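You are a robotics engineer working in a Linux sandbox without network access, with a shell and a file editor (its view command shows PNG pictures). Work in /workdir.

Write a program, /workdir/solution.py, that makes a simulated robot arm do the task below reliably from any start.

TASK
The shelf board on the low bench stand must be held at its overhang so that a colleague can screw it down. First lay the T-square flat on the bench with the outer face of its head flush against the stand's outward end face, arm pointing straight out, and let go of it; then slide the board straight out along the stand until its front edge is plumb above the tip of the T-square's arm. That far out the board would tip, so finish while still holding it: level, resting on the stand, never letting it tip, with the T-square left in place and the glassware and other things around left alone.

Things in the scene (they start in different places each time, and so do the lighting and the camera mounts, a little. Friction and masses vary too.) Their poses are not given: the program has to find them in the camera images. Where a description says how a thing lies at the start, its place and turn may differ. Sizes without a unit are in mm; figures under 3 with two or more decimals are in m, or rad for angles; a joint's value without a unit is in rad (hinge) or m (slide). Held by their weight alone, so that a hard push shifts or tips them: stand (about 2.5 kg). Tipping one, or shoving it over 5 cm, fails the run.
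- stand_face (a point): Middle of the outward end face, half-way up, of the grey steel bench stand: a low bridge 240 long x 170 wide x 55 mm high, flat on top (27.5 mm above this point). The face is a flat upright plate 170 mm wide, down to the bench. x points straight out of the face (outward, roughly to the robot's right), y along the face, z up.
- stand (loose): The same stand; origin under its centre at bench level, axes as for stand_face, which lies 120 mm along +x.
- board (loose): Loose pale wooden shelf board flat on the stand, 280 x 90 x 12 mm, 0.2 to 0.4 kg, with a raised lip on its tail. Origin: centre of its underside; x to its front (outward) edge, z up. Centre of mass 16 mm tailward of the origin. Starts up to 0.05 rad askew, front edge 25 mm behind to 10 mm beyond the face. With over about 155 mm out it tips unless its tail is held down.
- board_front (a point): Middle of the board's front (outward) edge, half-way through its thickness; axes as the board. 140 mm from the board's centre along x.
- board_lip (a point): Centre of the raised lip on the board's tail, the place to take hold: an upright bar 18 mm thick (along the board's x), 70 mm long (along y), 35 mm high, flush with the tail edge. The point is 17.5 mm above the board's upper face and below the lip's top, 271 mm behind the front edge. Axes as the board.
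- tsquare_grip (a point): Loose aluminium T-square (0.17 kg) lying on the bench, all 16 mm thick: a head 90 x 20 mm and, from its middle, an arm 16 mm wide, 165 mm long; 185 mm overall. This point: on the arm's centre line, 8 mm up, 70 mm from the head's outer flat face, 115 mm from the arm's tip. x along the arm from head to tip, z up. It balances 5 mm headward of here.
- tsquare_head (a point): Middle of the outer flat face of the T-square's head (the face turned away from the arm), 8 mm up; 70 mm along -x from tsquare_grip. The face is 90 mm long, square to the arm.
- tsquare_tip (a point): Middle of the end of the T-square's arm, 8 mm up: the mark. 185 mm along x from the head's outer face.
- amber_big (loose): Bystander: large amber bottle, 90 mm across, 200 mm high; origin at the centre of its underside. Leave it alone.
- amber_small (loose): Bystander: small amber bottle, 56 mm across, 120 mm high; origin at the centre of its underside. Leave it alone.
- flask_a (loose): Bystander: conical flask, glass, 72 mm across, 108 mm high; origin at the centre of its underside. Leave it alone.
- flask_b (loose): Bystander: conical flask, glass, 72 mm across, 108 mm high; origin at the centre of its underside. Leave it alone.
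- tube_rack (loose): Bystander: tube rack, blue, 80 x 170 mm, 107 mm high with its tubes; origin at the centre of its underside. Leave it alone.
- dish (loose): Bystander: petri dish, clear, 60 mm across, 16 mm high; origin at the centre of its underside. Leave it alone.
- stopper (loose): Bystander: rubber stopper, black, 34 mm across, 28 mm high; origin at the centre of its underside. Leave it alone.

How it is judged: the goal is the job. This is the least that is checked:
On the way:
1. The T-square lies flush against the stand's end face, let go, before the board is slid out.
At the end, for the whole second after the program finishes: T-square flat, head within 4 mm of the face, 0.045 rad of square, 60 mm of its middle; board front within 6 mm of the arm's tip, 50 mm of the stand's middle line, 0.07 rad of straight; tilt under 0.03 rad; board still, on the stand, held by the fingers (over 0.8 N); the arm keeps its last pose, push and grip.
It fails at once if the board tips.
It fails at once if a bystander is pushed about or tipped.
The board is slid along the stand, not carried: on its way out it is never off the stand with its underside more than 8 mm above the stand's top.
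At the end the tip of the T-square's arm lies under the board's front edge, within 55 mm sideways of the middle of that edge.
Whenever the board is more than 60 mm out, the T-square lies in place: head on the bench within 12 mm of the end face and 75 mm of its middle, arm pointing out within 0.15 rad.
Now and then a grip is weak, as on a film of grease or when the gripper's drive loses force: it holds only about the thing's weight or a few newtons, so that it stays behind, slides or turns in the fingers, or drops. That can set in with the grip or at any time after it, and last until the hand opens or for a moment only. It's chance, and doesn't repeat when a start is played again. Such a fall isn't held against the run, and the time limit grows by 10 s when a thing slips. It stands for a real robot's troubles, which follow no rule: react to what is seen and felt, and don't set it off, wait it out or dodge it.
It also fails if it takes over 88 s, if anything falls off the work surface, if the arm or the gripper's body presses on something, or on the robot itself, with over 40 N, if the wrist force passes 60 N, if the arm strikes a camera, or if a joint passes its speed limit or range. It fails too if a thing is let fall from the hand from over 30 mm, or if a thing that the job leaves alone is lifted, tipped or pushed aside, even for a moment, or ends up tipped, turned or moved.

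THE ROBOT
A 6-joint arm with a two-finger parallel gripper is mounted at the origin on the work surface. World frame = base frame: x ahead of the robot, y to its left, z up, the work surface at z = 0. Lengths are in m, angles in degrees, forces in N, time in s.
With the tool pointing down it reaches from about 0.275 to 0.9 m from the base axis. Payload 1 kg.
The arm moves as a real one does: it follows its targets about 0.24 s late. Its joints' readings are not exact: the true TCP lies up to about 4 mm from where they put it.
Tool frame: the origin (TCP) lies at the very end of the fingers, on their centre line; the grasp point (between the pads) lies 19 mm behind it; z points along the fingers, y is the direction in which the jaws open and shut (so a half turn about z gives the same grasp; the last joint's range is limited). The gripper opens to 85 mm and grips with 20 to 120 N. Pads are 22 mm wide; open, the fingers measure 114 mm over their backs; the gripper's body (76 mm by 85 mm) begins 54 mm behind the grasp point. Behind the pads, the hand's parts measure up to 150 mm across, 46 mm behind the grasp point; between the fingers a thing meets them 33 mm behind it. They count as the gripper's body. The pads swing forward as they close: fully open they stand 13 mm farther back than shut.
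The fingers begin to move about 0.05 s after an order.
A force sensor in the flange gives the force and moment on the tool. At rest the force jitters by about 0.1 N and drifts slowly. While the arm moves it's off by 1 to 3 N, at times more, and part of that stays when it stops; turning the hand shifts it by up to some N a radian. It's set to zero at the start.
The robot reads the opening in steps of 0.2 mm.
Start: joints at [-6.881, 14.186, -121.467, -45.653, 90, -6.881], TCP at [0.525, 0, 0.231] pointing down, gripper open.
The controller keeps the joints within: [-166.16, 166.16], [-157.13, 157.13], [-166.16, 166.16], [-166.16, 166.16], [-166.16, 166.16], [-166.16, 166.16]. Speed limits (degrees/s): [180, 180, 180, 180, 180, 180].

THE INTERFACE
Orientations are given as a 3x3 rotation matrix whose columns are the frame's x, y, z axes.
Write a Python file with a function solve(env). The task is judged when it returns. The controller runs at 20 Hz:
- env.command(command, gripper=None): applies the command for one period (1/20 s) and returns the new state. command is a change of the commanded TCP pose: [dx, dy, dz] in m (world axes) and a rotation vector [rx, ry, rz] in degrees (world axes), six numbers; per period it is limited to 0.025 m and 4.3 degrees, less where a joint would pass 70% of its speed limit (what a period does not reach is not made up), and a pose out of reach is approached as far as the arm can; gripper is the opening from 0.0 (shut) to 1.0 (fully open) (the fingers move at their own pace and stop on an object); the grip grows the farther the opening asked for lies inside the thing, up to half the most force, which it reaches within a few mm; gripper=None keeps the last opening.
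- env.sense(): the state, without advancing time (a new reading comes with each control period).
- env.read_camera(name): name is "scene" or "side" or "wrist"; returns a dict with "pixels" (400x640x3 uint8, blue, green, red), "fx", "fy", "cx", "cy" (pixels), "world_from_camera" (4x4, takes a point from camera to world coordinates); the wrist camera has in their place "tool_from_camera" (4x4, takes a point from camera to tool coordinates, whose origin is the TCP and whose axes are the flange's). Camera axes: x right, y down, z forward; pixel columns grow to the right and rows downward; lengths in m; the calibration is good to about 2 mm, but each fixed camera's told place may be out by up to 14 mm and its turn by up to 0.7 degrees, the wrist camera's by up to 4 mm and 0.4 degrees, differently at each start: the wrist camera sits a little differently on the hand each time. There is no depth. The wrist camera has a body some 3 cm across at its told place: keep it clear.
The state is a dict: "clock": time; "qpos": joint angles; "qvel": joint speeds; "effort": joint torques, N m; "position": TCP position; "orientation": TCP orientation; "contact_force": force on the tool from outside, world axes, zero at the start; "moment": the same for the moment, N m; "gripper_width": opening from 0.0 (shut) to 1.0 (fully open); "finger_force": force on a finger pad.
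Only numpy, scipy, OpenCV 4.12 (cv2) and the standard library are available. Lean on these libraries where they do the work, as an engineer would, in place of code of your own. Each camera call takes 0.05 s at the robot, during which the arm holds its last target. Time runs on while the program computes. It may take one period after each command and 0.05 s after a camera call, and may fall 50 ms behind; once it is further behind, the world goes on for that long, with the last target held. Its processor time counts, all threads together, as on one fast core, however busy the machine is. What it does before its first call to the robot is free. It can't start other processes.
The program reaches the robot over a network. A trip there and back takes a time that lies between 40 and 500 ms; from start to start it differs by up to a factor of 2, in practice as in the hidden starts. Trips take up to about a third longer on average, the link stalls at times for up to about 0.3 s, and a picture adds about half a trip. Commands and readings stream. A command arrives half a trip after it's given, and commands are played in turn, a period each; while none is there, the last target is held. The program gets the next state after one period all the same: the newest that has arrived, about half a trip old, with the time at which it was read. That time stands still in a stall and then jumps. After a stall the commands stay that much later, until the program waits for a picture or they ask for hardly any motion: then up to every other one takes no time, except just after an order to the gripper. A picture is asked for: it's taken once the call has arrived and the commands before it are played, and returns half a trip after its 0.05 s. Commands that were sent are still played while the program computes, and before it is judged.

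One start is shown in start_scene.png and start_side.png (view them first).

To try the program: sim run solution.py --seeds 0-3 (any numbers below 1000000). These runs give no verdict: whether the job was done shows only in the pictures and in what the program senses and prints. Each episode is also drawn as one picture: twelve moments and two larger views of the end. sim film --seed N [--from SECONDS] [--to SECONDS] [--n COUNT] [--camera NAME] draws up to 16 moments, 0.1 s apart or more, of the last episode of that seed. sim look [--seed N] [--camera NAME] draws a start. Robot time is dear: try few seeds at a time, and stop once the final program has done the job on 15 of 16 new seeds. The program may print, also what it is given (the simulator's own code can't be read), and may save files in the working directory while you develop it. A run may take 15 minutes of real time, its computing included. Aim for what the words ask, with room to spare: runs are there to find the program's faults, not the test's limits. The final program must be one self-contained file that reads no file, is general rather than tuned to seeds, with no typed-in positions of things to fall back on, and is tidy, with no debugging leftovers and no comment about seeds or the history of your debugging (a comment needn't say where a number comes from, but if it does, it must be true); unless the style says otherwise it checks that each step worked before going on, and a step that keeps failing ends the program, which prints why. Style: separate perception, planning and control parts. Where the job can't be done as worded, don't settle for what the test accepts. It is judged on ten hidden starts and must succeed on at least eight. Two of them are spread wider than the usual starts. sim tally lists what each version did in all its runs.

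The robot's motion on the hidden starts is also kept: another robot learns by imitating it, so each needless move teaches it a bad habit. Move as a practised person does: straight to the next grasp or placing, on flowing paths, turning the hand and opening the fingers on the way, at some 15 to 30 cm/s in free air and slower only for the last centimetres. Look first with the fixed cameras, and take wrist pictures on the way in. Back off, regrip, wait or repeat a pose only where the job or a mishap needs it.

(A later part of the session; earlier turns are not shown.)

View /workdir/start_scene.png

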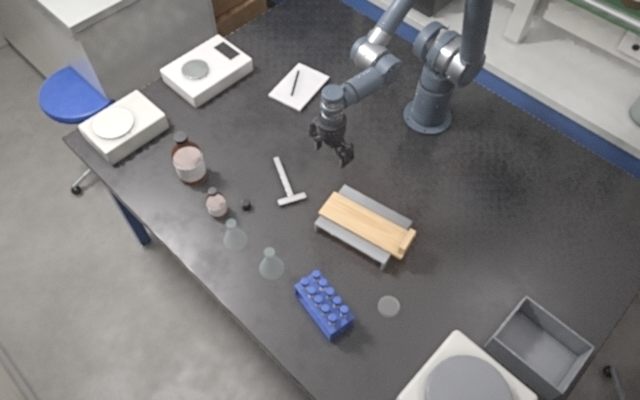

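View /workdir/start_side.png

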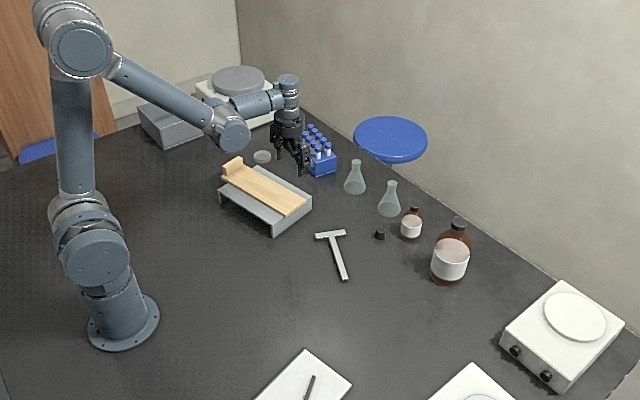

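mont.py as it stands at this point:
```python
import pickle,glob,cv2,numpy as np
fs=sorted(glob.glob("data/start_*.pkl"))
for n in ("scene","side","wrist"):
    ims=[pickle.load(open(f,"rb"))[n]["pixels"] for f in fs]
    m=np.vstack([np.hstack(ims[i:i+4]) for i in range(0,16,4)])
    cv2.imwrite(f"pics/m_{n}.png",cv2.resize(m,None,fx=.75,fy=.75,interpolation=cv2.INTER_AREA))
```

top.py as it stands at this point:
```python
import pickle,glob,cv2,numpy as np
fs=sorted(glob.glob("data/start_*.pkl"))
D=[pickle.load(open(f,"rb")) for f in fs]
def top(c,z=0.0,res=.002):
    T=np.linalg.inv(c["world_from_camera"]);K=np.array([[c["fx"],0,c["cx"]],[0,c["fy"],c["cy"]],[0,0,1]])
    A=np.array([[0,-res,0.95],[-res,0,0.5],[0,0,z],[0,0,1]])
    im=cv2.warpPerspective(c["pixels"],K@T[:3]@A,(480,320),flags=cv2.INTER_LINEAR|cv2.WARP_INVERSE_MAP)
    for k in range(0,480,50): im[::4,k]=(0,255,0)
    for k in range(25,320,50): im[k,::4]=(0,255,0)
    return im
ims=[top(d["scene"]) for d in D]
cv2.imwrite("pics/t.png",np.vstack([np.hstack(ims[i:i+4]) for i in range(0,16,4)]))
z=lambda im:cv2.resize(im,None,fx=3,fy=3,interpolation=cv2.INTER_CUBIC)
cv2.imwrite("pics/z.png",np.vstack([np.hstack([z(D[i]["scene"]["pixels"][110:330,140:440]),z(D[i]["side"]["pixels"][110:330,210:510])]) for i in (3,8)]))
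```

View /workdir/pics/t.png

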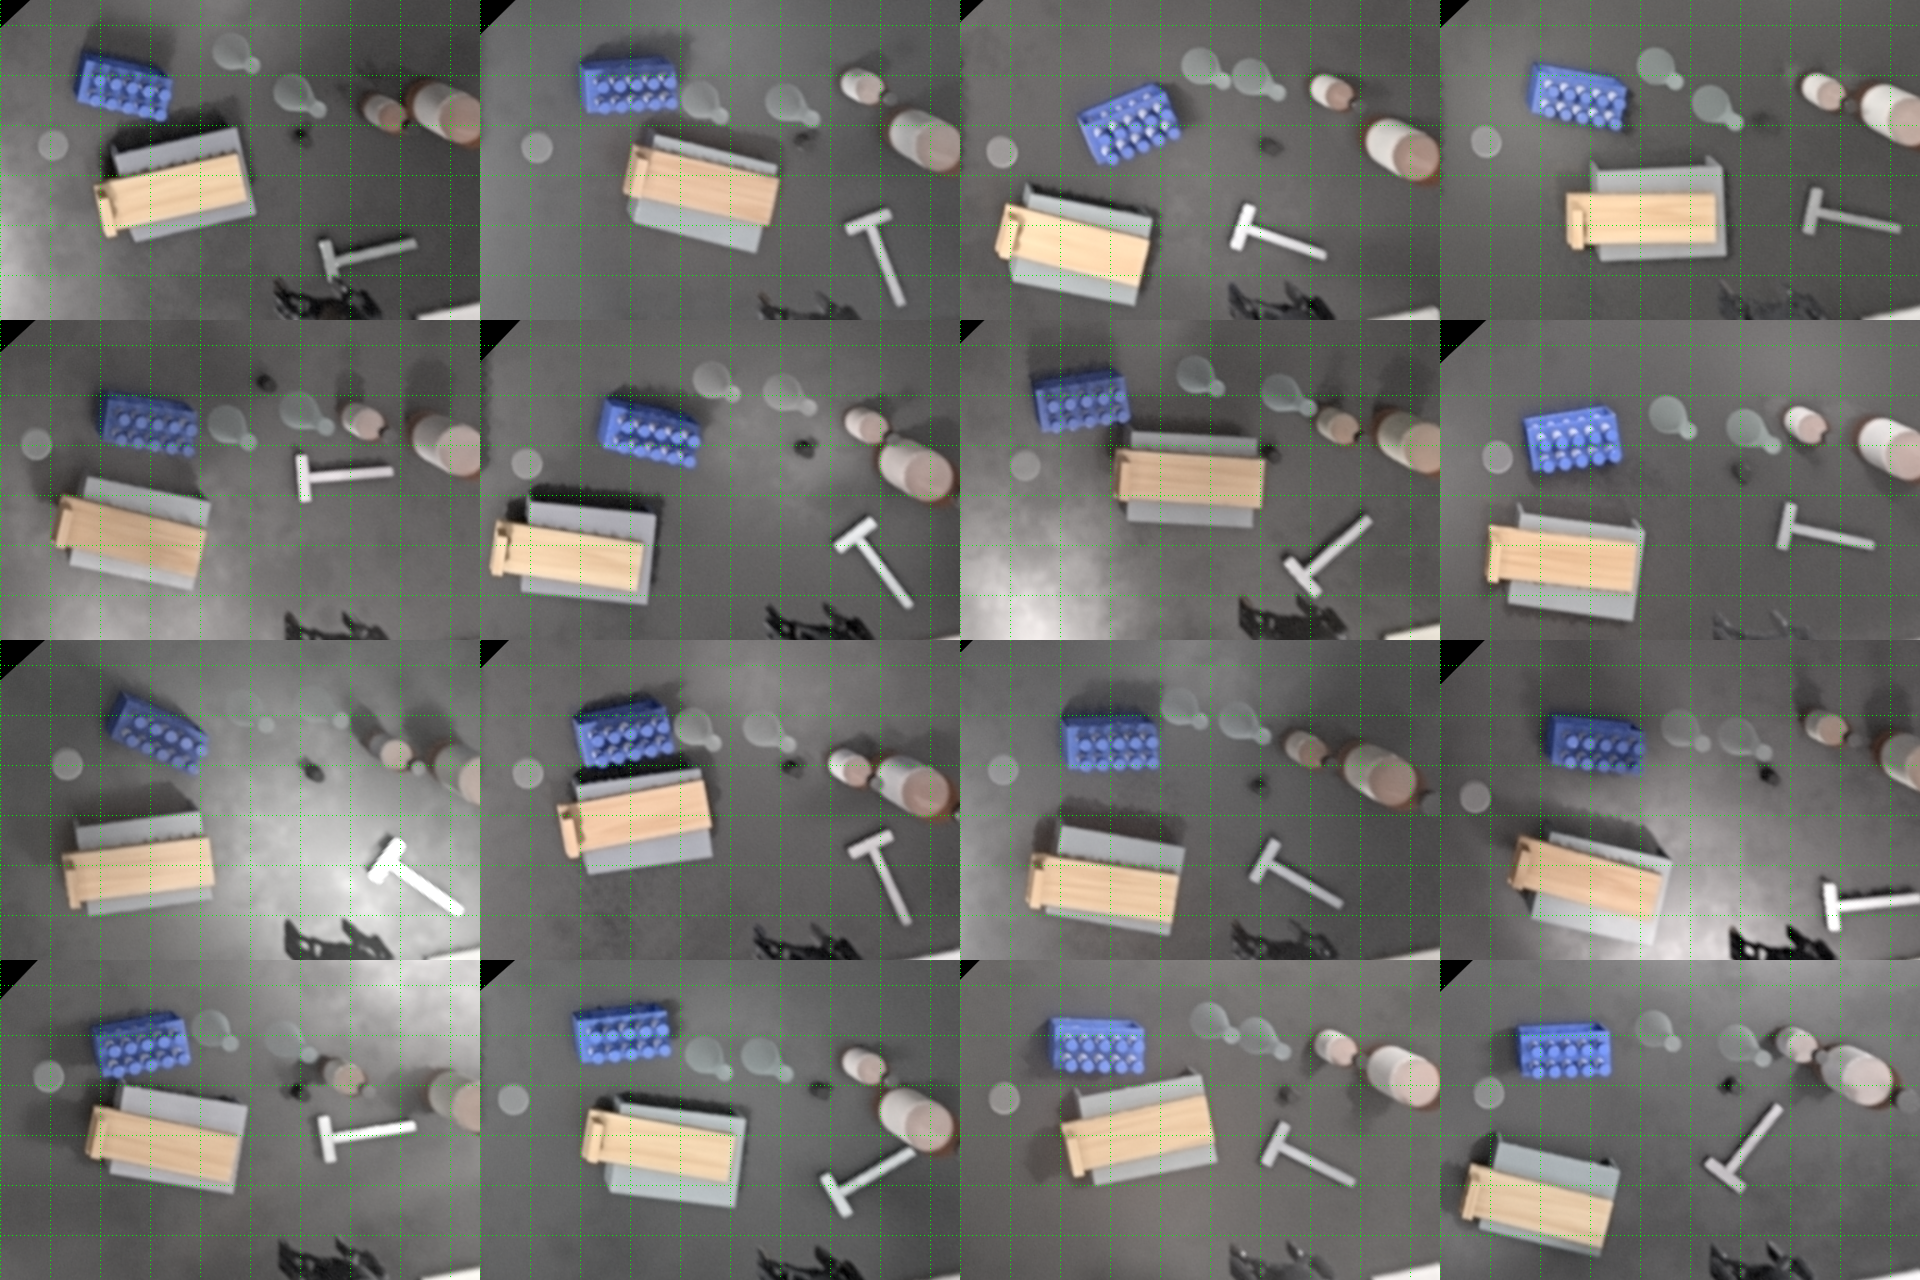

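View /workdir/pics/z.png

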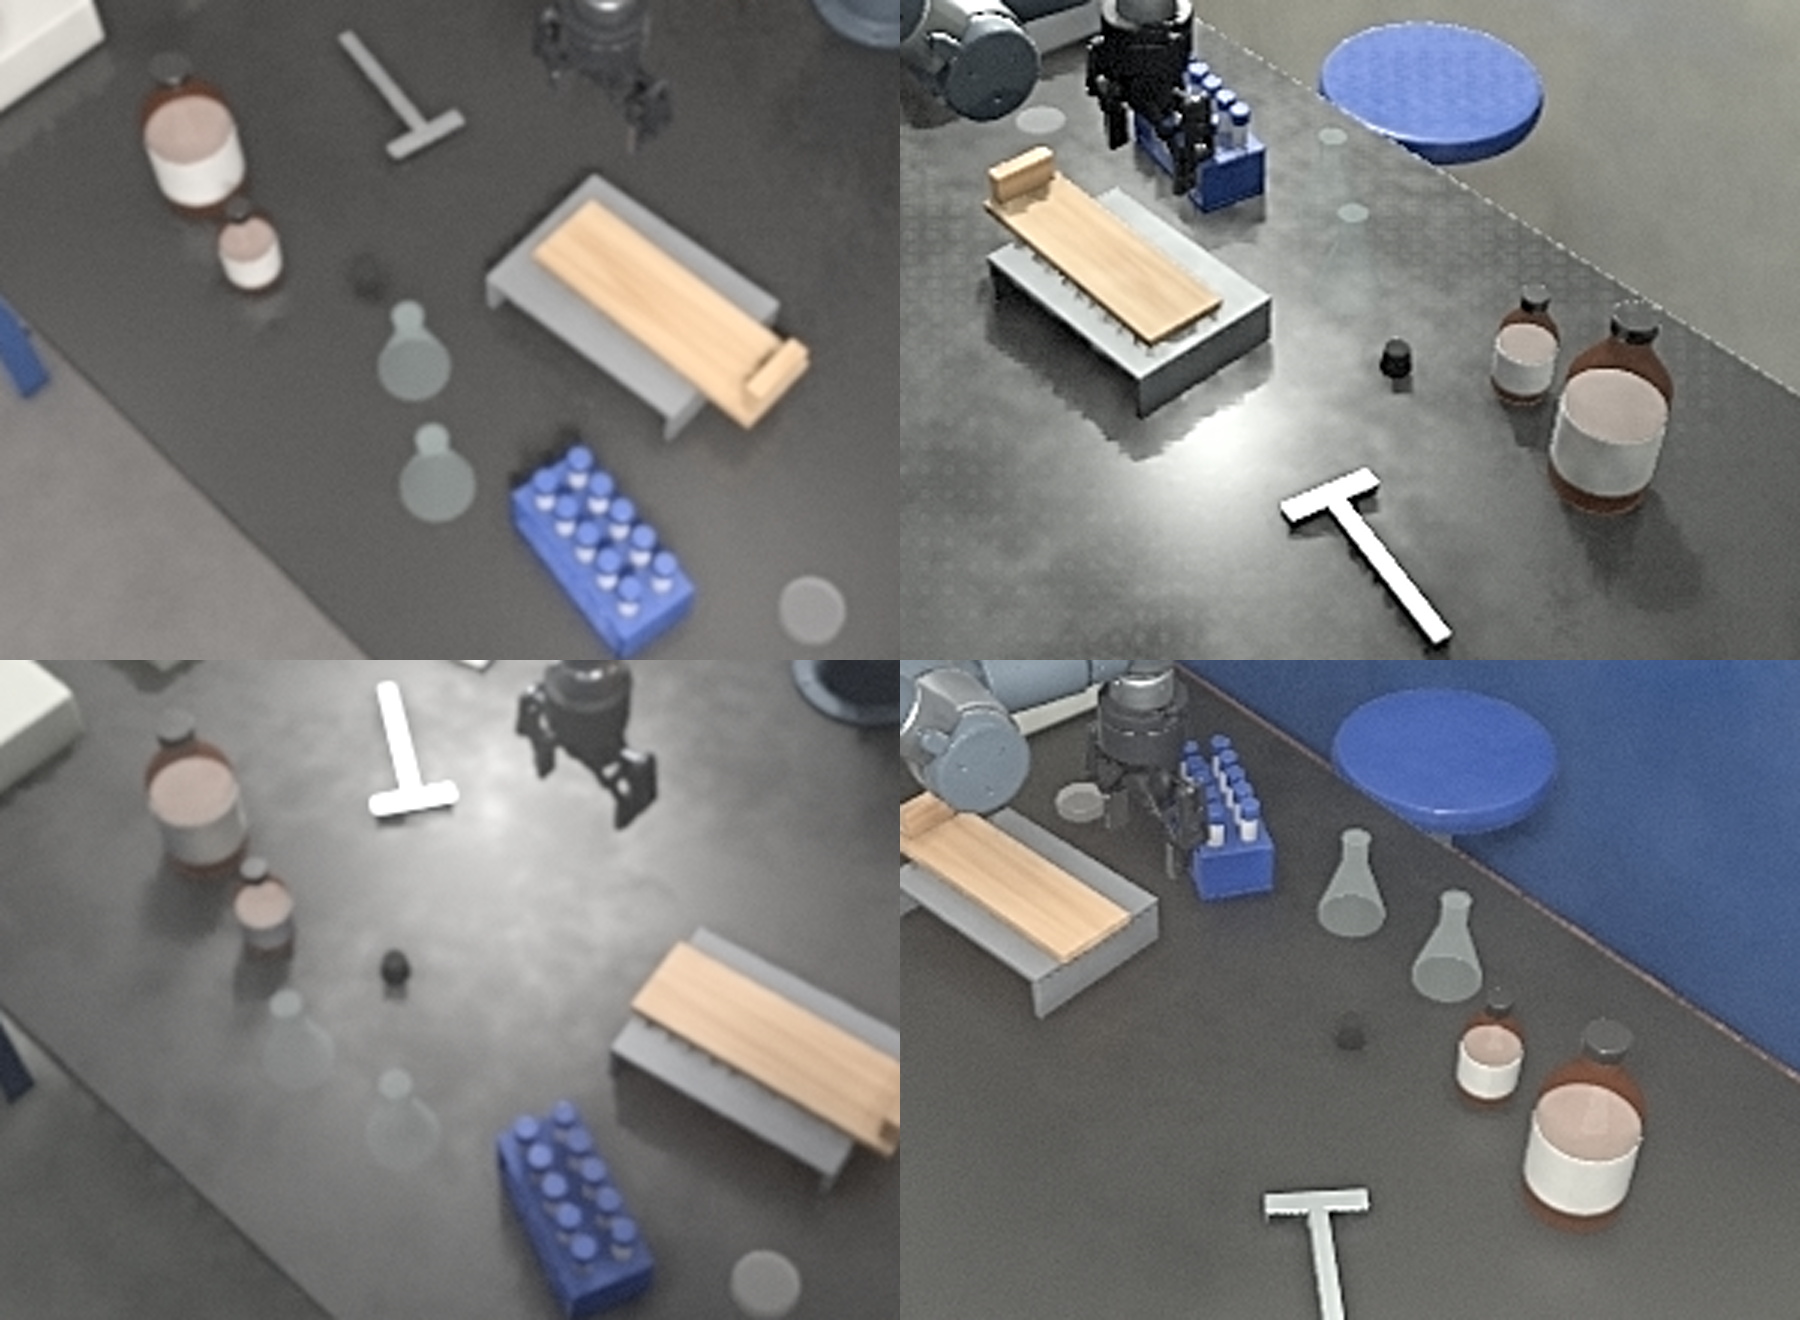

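```bash
cd /workdir; mkdir -p src; cat > src/a_head.py <<'E'
"""Lay a T-square against a stand, then slide a shelf board out to its tip and hold it there.

Perception fits the known shapes to the pictures, planning turns the poses found into clear paths,
control streams those paths to the arm, and the job at the end strings them together.
Lengths are in m and angles in rad. A planar pose is (x, y, yaw).
"""
import itertools

import cv2
import numpy as np
from scipy.linalg import cholesky
from scipy.optimize import least_squares
from scipy.spatial.transform import Rotation

cv2.setNumThreads(1)


class StepFailed(Exception):
    """A step of the job did not work and cannot be put right."""


# ======================================================================================
# Geometry of the things and of the hand
# ======================================================================================

STAND_TOP = 0.055
BOARD_TOP = 0.067
LIP_TOP = 0.102
FACE_X = 0.120          # stand origin to its outward face
FRONT_X = 0.140         # board origin to its front edge
LIP_X = -0.131          # board origin to the middle of its lip
HEAD_X = -0.070         # T-square grip point to the outer face of its head
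TIP_X = 0.115           # T-square grip point to the tip of its arm
SQUARE_THICK = 0.016
LIP_THICK = 0.018
FULL_OPENING = 0.085

# Each thing is a list of boxes (low corner, high corner) about an origin at bench level.
BOXES = {
    "stand": [((-FACE_X, -0.085, 0.0), (FACE_X, 0.085, STAND_TOP))],
    "board": [((-FRONT_X, -0.045, STAND_TOP), (FRONT_X, 0.045, BOARD_TOP)),
              ((-FRONT_X, -0.035, BOARD_TOP), (-FRONT_X + LIP_THICK, 0.035, LIP_TOP))],
    "square": [((HEAD_X, -0.045, 0.0), (HEAD_X + 0.020, 0.045, SQUARE_THICK)),
               ((HEAD_X + 0.020, -0.008, 0.0), (TIP_X, 0.008, SQUARE_THICK))],
}

# Round bystanders: how many there are, and their outline as (height, radius) pairs.
ROUND_THINGS = {
    "amber_big": (1, [(0.0, 0.045), (0.130, 0.045), (0.175, 0.020), (0.200, 0.020)]),
    "amber_small": (1, [(0.0, 0.028), (0.078, 0.028), (0.105, 0.013), (0.120, 0.013)]),
    "flask": (2, [(0.0, 0.036), (0.080, 0.012), (0.108, 0.012)]),
    "stopper": (1, [(0.0, 0.017), (0.028, 0.013)]),
}


def hand_boxes(opening):
    """Boxes in the tool frame that enclose the gripper at the given jaw opening."""
    half = opening / 2
    boxes = [((-0.040, -0.045, -0.200), (0.040, 0.045, -0.070)),
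             ((-0.021, -half - 0.036, -0.110), (0.021, half + 0.036, -0.040))]
    for low, high in ((half - 0.001, half + 0.016), (-half - 0.016, -half + 0.001)):
        boxes.append(((-0.014, low, -0.050), (0.014, high, 0.002)))
    return boxes


def wrap(angle):
    return (angle + np.pi) % (2 * np.pi) - np.pi


def heading(yaw):
    return np.array([np.cos(yaw), np.sin(yaw)])


def compose(pose, x=0.0, y=0.0, yaw=0.0):
    """The planar pose that lies at (x, y, yaw) in the frame of the given one."""
    place = pose[:2] + x * heading(pose[2]) + y * heading(pose[2] + np.pi / 2)
    return np.array([*place, pose[2] + yaw])


def relative(frame, pose):
    """A planar pose as seen from another."""
    offset = pose[:2] - frame[:2]
    return np.array([offset @ heading(frame[2]), offset @ heading(frame[2] + np.pi / 2),
                     wrap(pose[2] - frame[2])])


def rigid(rotation, translation):
    matrix = np.eye(4)
    matrix[:3, :3], matrix[:3, 3] = rotation, translation
    return matrix


def from_twist(twist):
    return rigid(cv2.Rodrigues(twist[3:])[0], twist[:3])


def from_planar(pose, z=0.0):
    return from_twist(np.array([pose[0], pose[1], z, 0.0, 0.0, pose[2]]))


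def apply(matrix, points):
    return points @ matrix[:3, :3].T + matrix[:3, 3]

E
cat > src/b_perc.py <<'E'

# ======================================================================================
# Perception
# ======================================================================================

BENCH_AREA = ((0.20, 0.95), (-0.55, 0.55))      # the part of the bench that is searched: x and y range


class Picture:
    """One camera picture with its told calibration and the state of the hand when it was taken."""

    def __init__(self, camera, shot, state):
        self.camera = camera
        self.intrinsics = np.array([[shot["fx"], 0, shot["cx"]], [0, shot["fy"], shot["cy"]], [0, 0, 1]])
        self.mount = np.array(shot["tool_from_camera" if camera == "wrist" else "world_from_camera"])
        self.tool = rigid(state["orientation"], state["position"])
        self.opening = state["gripper_width"] * FULL_OPENING
        colour = np.log(shot["pixels"].astype(np.float32) + 12)
        self.colour = colour
        self.light = colour.mean(axis=2)
        self.warmth = colour[..., 2] - colour[..., 0]

    def project(self, world_from_camera, points):
        rays = apply(np.linalg.inv(world_from_camera), points) @ self.intrinsics.T
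        return rays[..., :2] / np.maximum(rays[..., 2:], 1e-3)

    def contains(self, pixels, margin):
        height, width = self.light.shape
        return np.all((pixels > margin) & (pixels < np.array([width, height]) - 1 - margin), axis=-1)


def sample(image, pixels):
    """Image values at a two-dimensional array of pixel positions."""
    return cv2.remap(image, pixels.astype(np.float32), None, cv2.INTER_LINEAR, borderMode=cv2.BORDER_REPLICATE)


def hidden_by(boxes, frame, eye, points):
    """Which points cannot be seen from the eye because one of the boxes, given in the frame, is in the way."""
    inverse = np.linalg.inv(frame)
    origin = apply(inverse, eye)
    rays = apply(inverse, points) - origin + 1e-12
    hidden = np.zeros(len(points), bool)
    for low, high in boxes:
        first, second = (np.add(low, 3e-4) - origin) / rays, (np.subtract(high, 3e-4) - origin) / rays
        enter, leave = np.minimum(first, second).max(axis=1), np.maximum(first, second).min(axis=1)
        hidden |= (enter < leave) & (enter < 1) & (leave > 0)
    return hidden


def edge_model(name, spacing):
    """Points along the edges of a thing: rows of point, direction, and the normals of the two faces there."""
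    rows = []
    axes = np.eye(3)
    for low, high in BOXES[name]:
        middle, half = np.add(low, high) / 2, np.subtract(high, low) / 2
        for along, across, up in ((0, 1, 2), (1, 0, 2), (2, 0, 1)):
            count = max(3, int(2 * half[along] / spacing))
            for a, b in itertools.product((-1, 1), repeat=2):
                is_top = along != 2 and b > 0
                if (name == "square" and not is_top) or (name == "stand" and along == 0 and not is_top):
                    continue
                for t in np.linspace(-1, 1, count) * (half[along] - 0.004):
                    point = middle + t * axes[along] + half * (a * axes[across] + b * axes[up])
                    rows.append((point, axes[along], a * axes[across], b * axes[up]))
    rows = np.array(rows)
    # Where two boxes of a thing join there is no edge to see.
    beyond = rows[:, 0] + 1e-3 * (rows[:, 2] - rows[:, 3]), rows[:, 0] - 1e-3 * (rows[:, 2] - rows[:, 3])
    joined = np.zeros(len(rows), bool)
    for (low, high), points in itertools.product(BOXES[name], beyond):
        joined |= np.all((points > low) & (points < high), axis=1)
    return rows[~joined]


EDGES = {"stand": edge_model("stand", 0.008), "board": edge_model("board", 0.007),
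         "square": edge_model("square", 0.005)}


class Scene:
    """Gaussian estimate of the things' poses and of the calibration errors, updated picture by picture.

    The fixed cameras, the wrist camera's mount and the arm each have a twist as their error. The stand and
    the board have a planar pose. The T-square also has a height and a pitch, for it is seen in the hand too.
    """

    SLOTS = {"scene": slice(0, 6), "side": slice(6, 12), "wrist": slice(12, 18), "arm": slice(18, 24),
             "stand": slice(24, 27), "board": slice(27, 30), "square": slice(30, 35)}
    ARM_SPREAD = np.array([0.002] * 3 + [0.003] * 3)
    ARM_MEMORY = 0.6        # distance over which the arm's error becomes a different one
    EDGE_NOISE = {"scene": 1.6, "side": 1.6, "wrist": 1.0}      # pixels

    def __init__(self):
        fixed, wrist = [0.008] * 3 + [0.007] * 3, [0.002] * 3 + [0.004] * 3
        self.mean = np.zeros(35)
        self.covariance = np.diag(np.concatenate([fixed, fixed, wrist, self.ARM_SPREAD, np.ones(11)]) ** 2)
        self.known = []
        self.last_tool = None

    def pose(self, name):
        return self.mean[self.SLOTS[name]][:3].copy()

    def suppose(self, name, values, spread):
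        """Replace what is known of a thing by a guess."""
        slot = self.SLOTS[name]
        self.mean[slot] = values
        self.covariance[slot, :] = self.covariance[:, slot] = 0
        self.covariance[slot, slot] = np.diag(np.square(spread))
        if name not in self.known:
            self.known.append(name)

    def loosen(self, name, spread):
        """Allow that a thing may have moved a little."""
        slot = self.SLOTS[name]
        self.covariance[slot, slot] += np.diag(np.square(spread))

    def arm_error(self):
        """True minus reported position of the TCP, where the hand was when last a picture was taken."""
        return self.mean[self.SLOTS["arm"]][:3].copy()

    def thing_frame(self, name, state):
        values = state[self.SLOTS[name]]
        if name != "square":
            return from_planar(values)
        return from_planar(values, values[3]) @ from_twist(np.array([0, 0, 0, 0, values[4], 0]))

    def tool_frame(self, picture, state):
        error = from_twist(state[self.SLOTS["arm"]])
        return rigid(error[:3, :3] @ picture.tool[:3, :3], picture.tool[:3, 3] + error[:3, 3])

    def camera_frame(self, picture, state=None):
        state = self.mean if state is None else state
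        mount = picture.mount @ from_twist(state[self.SLOTS[picture.camera]])
        return self.tool_frame(picture, state) @ mount if picture.camera == "wrist" else mount

    def in_sight(self, picture, points, state=None):
        """Which world points are inside the picture and not behind the hand or a known thing."""
        state = self.mean if state is None else state
        camera = self.camera_frame(picture, state)
        eye = camera[:3, 3]
        hidden = hidden_by(hand_boxes(picture.opening), self.tool_frame(picture, state), eye, points)
        for name in self.known:
            hidden |= hidden_by(BOXES[name], self.thing_frame(name, state), eye, points)
        return ~hidden & picture.contains(picture.project(camera, points), 4)

    def visible_edges(self, picture, name, state):
        """Model points of the thing's visible edges, with their pixels and the edges' outward normals there."""
        model = EDGES[name]
        frame, camera = self.thing_frame(name, state), self.camera_frame(picture, state)
        to_eye = apply(np.linalg.inv(frame), camera[:3, 3]) - model[:, 0]
        facing = np.einsum("nfi,ni->nf", model[:, 2:], to_eye) > 0
        keep = facing[:, 0] != facing[:, 1] if name == "board" else facing.any(axis=1)
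        keep &= self.in_sight(picture, apply(frame, model[:, 0]), state)
        model, facing = model[keep], facing[keep]
        # Outward means away from the top face or, where that is not seen, from the face that is.
        outward = np.where(facing[:, 1:], model[:, 2], model[:, 3])
        pixels, ahead, beside = (picture.project(camera, apply(frame, model[:, 0] + 1e-3 * step))
                                 for step in (0, model[:, 1], outward))
        normals = (ahead - pixels)[:, ::-1] * (1, -1)
        normals *= np.sign(np.sum(normals * (beside - pixels), axis=1, keepdims=True))
        return model[:, 0], pixels, normals / (np.linalg.norm(normals, axis=1, keepdims=True) + 1e-12)

    def match_edges(self, picture, name, state, reach):
        """Search across each visible edge, up to reach pixels, for its place in the picture."""
        points, pixels, normals = self.visible_edges(picture, name, state)
        if len(points) == 0:
            return points, pixels, normals, 0
        offsets = np.arange(-reach - 1.5, reach + 1.6, 0.5)
        across = pixels[:, None] + offsets[:, None] * normals[:, None]
        along = normals[:, None, ::-1] * (1, -1)
        image = {"board": picture.warmth, "square": picture.light, "stand": picture.colour}[name]
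        profiles = sum(sample(image, across + t * along) for t in (-1.5, 0, 1.5)) / 3
        drop = profiles[:, :-3] - profiles[:, 3:]
        # The board is warmer and the T-square's top is brighter than what lies around them.
        strength = np.sqrt(np.mean(drop ** 2, axis=2)) if name == "stand" else drop
        offsets = (offsets[:-3] + offsets[3:]) / 2
        left, middle, right = strength[:, :-2], strength[:, 1:-1], strength[:, 2:]
        peaks = (middle >= left) & (middle > right) & (middle > 0.035)
        merit = np.where(peaks, np.sqrt(np.abs(middle)) * np.exp(-(offsets[1:-1] / reach) ** 2), 0)
        rows = np.flatnonzero(merit.max(axis=1) > 0)
        best = merit[rows].argmax(axis=1)
        a, b, c = left[rows, best], middle[rows, best], right[rows, best]
        shift = offsets[1:-1][best] + 0.25 * (a - c) / (a - 2 * b + c)
        return points[rows], pixels[rows] + shift[:, None] * normals[rows], normals[rows], len(points)

    def misfit(self, state, picture, name, points, pixels, normals):
        """Distances of model points from their matched edges, in units of the noise, and the derivatives."""
        frame, camera = self.thing_frame(name, state), self.camera_frame(picture, state)
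        world = apply(frame, points)
        local = apply(np.linalg.inv(camera), world)
        projected = picture.project(camera, world)
        pull = normals * np.diag(picture.intrinsics)[:2] / local[:, 2:]
        by_local = np.column_stack([pull, -np.sum(pull * local[:, :2], axis=1) / local[:, 2]])
        by_world = by_local @ camera[:3, :3].T
        jacobian = np.zeros((len(points), len(state)))
        jacobian[:, self.SLOTS[picture.camera]] = -np.hstack([by_local, np.cross(local, by_local)])
        if picture.camera == "wrist":
            lever = world - picture.tool[:3, 3]
            jacobian[:, self.SLOTS["arm"]] = -np.hstack([by_world, np.cross(lever, by_world)])
        turn = np.cross(world - frame[:3, 3], by_world)
        by_pose = np.column_stack([by_world[:, :2], turn[:, 2], by_world[:, 2], turn @ frame[:3, 1]])
        slot = self.SLOTS[name]
        jacobian[:, slot] = by_pose[:, :slot.stop - slot.start]
        noise = self.EDGE_NOISE[picture.camera]
        return np.sum((projected - pixels) * normals, axis=1) / noise, jacobian / noise

    def follow_arm(self, picture):
        """Let the arm's error drift by as much as the hand has moved since the last picture."""
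        if self.last_tool is not None:
            travel = np.linalg.norm(picture.tool[:3] - self.last_tool[:3], axis=0) @ (0.05, 0.05, 0.05, 1)
            self.loosen("arm", self.ARM_SPREAD * min(1.0, 0.1 + travel / self.ARM_MEMORY))
        self.last_tool = picture.tool

    def fitted(self, pictures, names, reaches):
        """Mean and covariance after fitting the named things to the pictures, with ever narrower edge searches."""
        whiten = cholesky(np.linalg.inv(self.covariance))
        unwhiten = np.linalg.inv(whiten)
        scaled = np.zeros(len(self.mean))
        for reach in reaches:
            state = self.mean + unwhiten @ scaled
            blocks = [(np.zeros(0), np.zeros((0, len(state))))]
            for picture, name in itertools.product(pictures, names):
                zoom = 1.6 if picture.camera == "wrist" else 1.0
                *match, _ = self.match_edges(picture, name, state, round(reach * zoom))
                if len(match[0]):
                    blocks.append(self.misfit(state, picture, name, *match))
            errors, slopes = (np.concatenate(part) for part in zip(*blocks))
            slopes = slopes @ unwhiten
            errors = errors - slopes @ scaled
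            # Reweighting makes stray edges count for little.
            for _ in range(4):
                weights = 1 / (1 + ((errors + slopes @ scaled) / (0.2 * reach)) ** 2)
                information = np.eye(len(state)) + slopes.T @ (weights[:, None] * slopes)
                scaled = np.linalg.solve(information, -slopes.T @ (weights * errors))
        return self.mean + unwhiten @ scaled, unwhiten @ np.linalg.inv(information) @ unwhiten.T

    def update(self, pictures, names, reaches=(6, 4, 3, 2, 2)):
        self.follow_arm(pictures[-1])
        self.mean, self.covariance = self.fitted(pictures, names, reaches)

    def support(self, pictures, name):
        """The share of the thing's visible edge points that lie on an edge, in the picture that shows it best."""
        shares = [0.0]
        for picture in pictures:
            points, _, _, count = self.match_edges(picture, name, self.mean, 1.5)
            shares.append(len(points) / max(count, 25))
        return max(shares)


def bench_grid(cell, z):
    """World points of a top view of the bench at a height: rows run along y and columns along x."""
    (x0, x1), (y0, y1) = BENCH_AREA
    x, y = np.meshgrid(np.arange(x0, x1, cell), np.arange(y0, y1, cell))
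    return np.dstack([x, y, np.full_like(x, z)])


def top_view(scene, picture, image, grid):
    """The image as seen on the grid, and where on the grid it shows anything."""
    pixels = picture.project(scene.camera_frame(picture), grid)
    return sample(image, pixels), picture.contains(pixels, 1)


def footprint(name, yaw, cell, size, grow=0.0):
    """Top view of a turned thing about the middle of a square image, one layer for each of its boxes."""
    steps = (np.arange(size) - size // 2) * cell
    x, y = np.meshgrid(steps, steps)
    local = np.dstack([x * np.cos(yaw) + y * np.sin(yaw), y * np.cos(yaw) - x * np.sin(yaw)])
    inside = [np.minimum(local - low[:2], high[:2] - local).min(axis=2) for low, high in BOXES[name]]
    return np.clip((np.array(inside) + grow) / cell + 0.5, 0, 1).astype(np.float32)


def best_match(name, evidence, grid, yaws, border, allowed=1.0):
    """The planar pose at which the evidence is high on the thing and low in a border around it."""
    cell = grid[0, 1, 0] - grid[0, 0, 0]
    size = 2 * int((np.abs(BOXES[name]).max() + border + 0.01) / cell) + 1
    best = (-np.inf, None)
    for yaw in yaws:
        body = footprint(name, yaw, cell, size).max(axis=0)
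        ring = footprint(name, yaw, cell, size, border).max(axis=0) - body
        kernel = body / body.sum() - ring / ring.sum()
        scores = cv2.filter2D(evidence, -1, kernel, borderType=cv2.BORDER_CONSTANT) * allowed
        _, score, _, (column, row) = cv2.minMaxLoc(scores)
        if score > best[0]:
            best = (score, np.array([*grid[row, column, :2], yaw]))
    return best


def find_board(scene, pictures):
    """Rough pose of the board from its colour. It points roughly to the robot's right."""
    grid = bench_grid(0.006, BOARD_TOP)
    evidence = np.zeros(grid.shape[:2], np.float32)
    for picture in pictures:
        warmth, shown = top_view(scene, picture, picture.warmth, grid)
        evidence += np.clip((warmth - np.median(picture.warmth[::8, ::8])) / 0.3, 0, 1) * shown
    score, pose = best_match("board", evidence, grid, -np.pi / 2 + np.arange(-0.9, 0.91, 0.06), 0.03)
    if score < 0.5:
        raise StepFailed("the board is not to be seen")
    return pose


def edge_field(picture, blur):
    """How clearly, and in which direction (as a doubled angle), an edge runs through each pixel."""
    tint = picture.colour - picture.light[..., None]
    image = cv2.GaussianBlur(picture.light[..., None] + 2.5 * tint, (0, 0), 0.9)
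    gx, gy = (cv2.Sobel(image, cv2.CV_32F, dx, 1 - dx, scale=1 / 8) for dx in (1, 0))
    xx, yy, xy = (cv2.transform(p, np.full((1, 3), 1 / 3)) for p in (gx * gx, gy * gy, gx * gy))
    field = np.dstack([xx - yy, 2 * xy]) / (xx + yy + 0.02 ** 2)[..., None]
    return cv2.GaussianBlur(field, (0, 0), blur)


def edge_agreement(field, pixels, normals):
    """From -1 to 1: how well the picture's edges at the pixels agree with the expected normals."""
    values = sample(field, pixels)
    nx, ny = normals[..., 0], normals[..., 1]
    return (values[..., 0] * (nx * nx - ny * ny) + values[..., 1] * 2 * nx * ny) / (nx * nx + ny * ny + 1e-12)


def find_stand(scene, pictures, fields):
    """Rough pose of the stand, by trying the places under the board against the edges in the pictures."""
    under = compose(scene.pose("board"), FRONT_X - FACE_X)
    tries = np.array([compose(under, *offset) for offset in itertools.product(
        np.arange(-0.021, 0.040, 0.003), np.arange(-0.036, 0.037, 0.004), np.arange(-0.08, 0.081, 0.02))])
    scene.suppose("stand", under, [0.01, 0.01, 0.05])
    cos, sin = np.cos(tries[:, 2:]), np.sin(tries[:, 2:])
    scores = np.zeros(len(tries))
    for picture, field in zip(pictures, fields):
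        points, _, normals = (part[::2] for part in scene.visible_edges(picture, "stand", scene.mean))
        if len(points):
            x, y, z = points.T
            world = np.dstack([tries[:, :1] + cos * x - sin * y, tries[:, 1:2] + sin * x + cos * y, z + 0 * cos])
            scores += edge_agreement(field, picture.project(scene.camera_frame(picture), world), normals).sum(axis=1)
    return tries[scores.argmax()]


def find_square(scene, pictures):
    """Rough pose of the T-square lying on the bench: a narrow bright shape, away from the stand."""
    cell = 0.004
    grid = bench_grid(cell, SQUARE_THICK)
    evidence = np.zeros(grid.shape[:2], np.float32)
    for picture in pictures:
        light, shown = top_view(scene, picture, picture.light, grid)
        ridge = cv2.morphologyEx(light, cv2.MORPH_TOPHAT, cv2.getStructuringElement(cv2.MORPH_ELLIPSE, (11, 11)))
        evidence += np.clip(ridge / 0.3, 0, 1) * shown
    local = apply(np.linalg.inv(from_planar(scene.pose("stand"))), grid)
    free = ((np.abs(local[..., 0]) > FACE_X) | (np.abs(local[..., 1]) > 0.085)).astype(np.float32)
    score, pose = best_match("square", evidence, grid, np.arange(-np.pi, np.pi, np.pi / 24), 0.014, free)
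    if score < 0.35:
        raise StepFailed("the T-square is not to be seen")
    return pose


def survey(pictures):
    """Find the board, the stand and the T-square in the first pictures."""
    scene = Scene()
    scene.suppose("board", find_board(scene, pictures), [0.015, 0.015, 0.06])
    rough = scene.covariance.copy()
    scene.update(pictures, ["board"], (12, 8, 5, 3))
    fields = [edge_field(picture, 1.2) for picture in pictures]
    scene.suppose("stand", find_stand(scene, pictures, fields), [0.005, 0.005, 0.03])
    scene.update(pictures, ["stand"], (3, 2))
    scene.suppose("square", [*find_square(scene, pictures), 0, 0], [0.01, 0.01, 0.1, 1e-4, 1e-4])
    scene.update(pictures, ["square"], (6, 4, 3, 2))
    return scene, fields
E
cat > t1.py <<'E'
import pickle,glob,time,sys
exec(open("src/a_head.py").read()+open("src/b_perc.py").read())
def overlay(scene,p,px,z=1):
    im=cv2.resize(px,None,fx=z,fy=z,interpolation=cv2.INTER_CUBIC)
    for n,c in zip(("stand","board","square"),((0,255,0),(255,0,0),(0,0,255))):
        if n in scene.known:
          for u in scene.visible_edges(p,n,scene.mean)[1]:
            cv2.circle(im,tuple(np.round(((u+.5)*z-.5)*16).astype(int).tolist()),12,c,-1,cv2.LINE_AA,4)
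    return im
if __name__=="__main__":
  np.set_printoptions(precision=3,suppress=True,linewidth=200)
  ims=[]
  for i,f in enumerate(sorted(glob.glob("data/start_*.pkl"))):
    d=pickle.load(open(f,"rb"));t=time.process_time()
    P=[Picture(n,d[n],d["state"]) for n in ("scene","side","wrist")]
    s,fields=survey(P)
    print(i,"%.2f"%(time.process_time()-t),s.pose("stand"),relative(compose(s.pose("stand"),FACE_X),compose(s.pose("board"),FRONT_X)),s.pose("square"),np.array([[s.support([p],n) for p in P] for n in s.known]).round(2).tolist())
    print("    ",(s.mean[:24]*1000).round(1))
    ims.append(overlay(s,P[2],d["wrist"]["pixels"]))
  cv2.imwrite("pics/t.png",np.vstack([np.hstack(ims[i:i+3]) for i in range(0,12,3)]))
E
OMP_NUM_THREADS=1 python3 t1.py
```

View /workdir/pics/t.png

```text
0 0.35 [ 0.597  0.137 -1.357] [-0.013 -0.006 -0.008] [ 0.433 -0.218 -1.35 ] [[0.88, 1.0, 0.98], [1.0, 0.99, 0.85], [1.0, 1.0, 0.97]]
     [  1.3  -3.8  24.    6.2  -0.5   6.9  -6.2 -12.8  19.5  -2.6   1.4   2.6   0.3  -1.4   4.3  -0.5   5.   -2.6   0.1  -0.5  -4.5  -2.4   1.    2.3]
1 0.35 [ 0.604  0.062 -1.827] [0.003 0.021 0.034] [ 0.474 -0.292 -2.765] [[0.89, 1.0, 0.95], [0.99, 1.0, 1.0], [1.0, 1.0, 1.0]]
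     [-4.9  1.  21.5 -2.8 -7.   4.  -1.2 -5.7 15.3 -1.6  7.5  5.4 -0.2 -0.3  1.8 -2.7  3.3 -3.3 -0.3  0.2 -1.6 -1.5  1.7  2.4]
2 0.35 [ 0.485  0.247 -1.781] [-0.004  0.001 -0.051] [ 0.482 -0.139 -1.918] [[0.89, 0.87, 1.0], [0.9, 1.0, 0.99], [0.8, 1.0, 1.0]]
     [ 0.1 -0.1  9.1  5.6 -8.1  9.7 -4.9  8.   6.5 -7.1  2.8  8.  -0.4 -0.4  0.1  2.3 -0.9 -5.8  0.4  0.4 -0.3  1.4 -1.2  3.1]
3 0.35 [ 0.548  0.075 -1.538] [-0.021 -0.007 -0.038] [ 0.518 -0.295 -1.783] [[0.85, 0.99, 0.94], [0.97, 0.99, 1.0], [1.0, 1.0, 1.0]]
     [-1.9 -1.9 23.3  1.6  1.4  8.6 -4.2 -1.   4.9  1.5  2.2  6.3 -0.4 -1.3  1.7  1.   4.5 -4.8  0.9  0.5 -1.8 -1.8  0.   3.5]
4 0.36 [ 0.566  0.233 -1.79 ] [-0.004 -0.009 -0.033] [ 0.654 -0.158 -1.502] [[0.88, 0.86, 1.0], [1.0, 1.0, 1.0], [1.0, 1.0, 1.0]]
     [-2.6  3.8 10.  -3.  -3.1 12.5  4.2 -2.3 13.6  0.5  3.9 -0.7  0.   1.  -0.1 -1.9  3.8 -2.4 -0.9  0.   0.5 -1.6  0.7  2. ]
5 0.36 [ 0.523  0.299 -1.689] [-0.025 -0.012 -0.043] [ 0.483 -0.266 -2.505] [[0.87, 0.86, 1.0], [0.97, 0.98, 0.98], [1.0, 1.0, 1.0]]
     [ 5.7  5.3 19.2 -2.1 -2.4 10.5 -2.7 -0.4 15.  -5.1 12.2  7.5  0.4  0.  -0.7  0.6  2.4 -6.6  0.3 -0.5  0.7 -0.  -0.4  3.9]
6 0.37 [ 0.644  0.053 -1.645] [ 0.011  0.002 -0.018] [ 0.47  -0.221 -0.866] [[0.84, 0.99, 1.0], [0.97, 1.0, 1.0], [1.0, 1.0, 0.96]]
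     [ 4.  -1.6 12.4  3.6  1.9  3.5 -0.   3.6 11.  -7.4 -0.2  6.  -0.  -1.2  2.2  0.5 -0.2 -2.   0.4  0.1 -2.5  0.4  0.3  1.1]
7 0.37 [ 0.504  0.227 -1.717] [-0.015  0.019  0.035] [ 0.548 -0.253 -1.786] [[0.8, 0.9, 1.0], [0.98, 1.0, 1.0], [1.0, 1.0, 1.0]]
     [-4.7 -0.3 18.5 -2.  -9.9  6.9  1.9  1.  16.9 -3.1 10.   7.9 -0.3 -0.4  2.9  0.5  4.  -3.8 -0.4  0.3 -2.7 -1.7  0.   2.8]
8 0.33 [ 0.522  0.225 -1.441] [ 0.006 -0.007 -0.01 ] [ 0.468 -0.308 -2.192] [[0.91, 0.92, 1.0], [0.97, 1.0, 0.99], [0.6, 1.0, 1.0]]
     [ 5.2 -4.4 19.3  2.7  1.4  2.8 -9.6 -6.8 20.6  2.1  5.4  9.4  1.3 -1.5  2.6  0.3  6.1 -4.4  0.7 -1.4 -2.8 -2.2  0.5  3.2]
9 0.33 [ 0.618  0.17  -1.447] [0.001 0.022 0.045] [ 0.493 -0.314 -2.713] [[0.91, 1.0, 1.0], [0.92, 0.97, 0.9], [1.0, 1.0, 1.0]]
     [-0.1  2.5  7.1  6.1 -7.9  8.3  3.3 -3.5 14.5 -4.4 13.9  6.3 -0.  -0.1  2.1 -1.5  1.7 -4.7 -0.5  0.  -2.  -0.2  1.   2.9]
10 0.34 [ 0.495  0.19  -1.757] [-0.007 -0.01   0.036] [ 0.479 -0.167 -2.101] [[0.88, 0.93, 0.97], [0.96, 0.99, 0.97], [1.0, 1.0, 1.0]]
     [ 1.  -5.7 19.8  4.3 -4.5  5.6  1.6  4.2 14.5 -5.9  8.6  0.8 -0.9  0.  -0.3  0.1  2.1 -1.8  0.1  0.8  0.3 -1.1 -0.1  1.5]
11 0.34 [ 0.49   0.2   -1.811] [-0.02   0.01  -0.041] [ 0.435 -0.322 -1.478] [[0.89, 0.83, 1.0], [0.98, 1.0, 0.98], [1.0, 1.0, 1.0]]
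     [-0.4  2.   5.8 -3.   0.3  7.3 -3.3  6.7 12.6 -5.6  4.2  9.9  0.3  0.2 -0.1  1.3  0.2 -6.4 -0.2 -0.3  0.2  1.1 -0.8  3.6]
12 0.33 [ 0.61   0.156 -1.743] [-0.012 -0.017 -0.039] [ 0.6   -0.207 -1.417] [[0.82, 0.99, 0.97], [0.97, 1.0, 0.83], [1.0, 1.0, 1.0]]
     [ 0.  -3.8 19.7  1.8  0.4  2.9  4.4  0.3 12.6 -1.3 13.4 12.9 -0.5 -1.   3.2  0.6  5.2 -4.2  0.   0.4 -3.3 -2.4  0.2  3.2]
13 0.33 [ 0.59   0.112 -1.706] [-0.023  0.011 -0.043] [ 0.52  -0.262 -1.045] [[0.86, 0.99, 1.0], [0.97, 1.0, 1.0], [1.0, 1.0, 1.0]]
     [-4.6 -2.5 18.9  0.2 -3.5  4.9  1.1 -4.3 13.7 -2.8  8.4  5.3 -0.4 -0.4  2.2 -1.9  3.2 -3.9 -0.2  0.3 -2.1 -1.3  1.3  2.7]
14 0.33 [ 0.632  0.121 -1.399] [-0.004  0.003  0.021] [ 0.556 -0.198 -2.051] [[0.8, 1.0, 0.92], [0.94, 1.0, 0.9], [1.0, 1.0, 1.0]]
     [-4.4 -5.1 19.1  6.7 -4.7 10.8 -2.5 -3.1  8.5 -1.5  6.3  7.  -0.5 -1.3  2.9 -0.2  7.1 -4.7  0.3  0.4 -3.  -3.3  0.7  3.9]
15 0.34 [ 0.507  0.28  -1.81 ] [-0.005 -0.017 -0.013] [ 0.577 -0.114 -0.671] [[0.86, 0.83, 1.0], [1.0, 1.0, 0.95], [1.0, 1.0, 0.99]]
     [ 1.4 -1.4  9.6  2.5 -7.5 10.  -3.2 -4.3 13.   0.3  7.5  3.2  0.3 -0.7  2.8  2.3  4.2 -4.1 -0.1 -0.3 -2.9 -1.6 -0.9  2.9]
```

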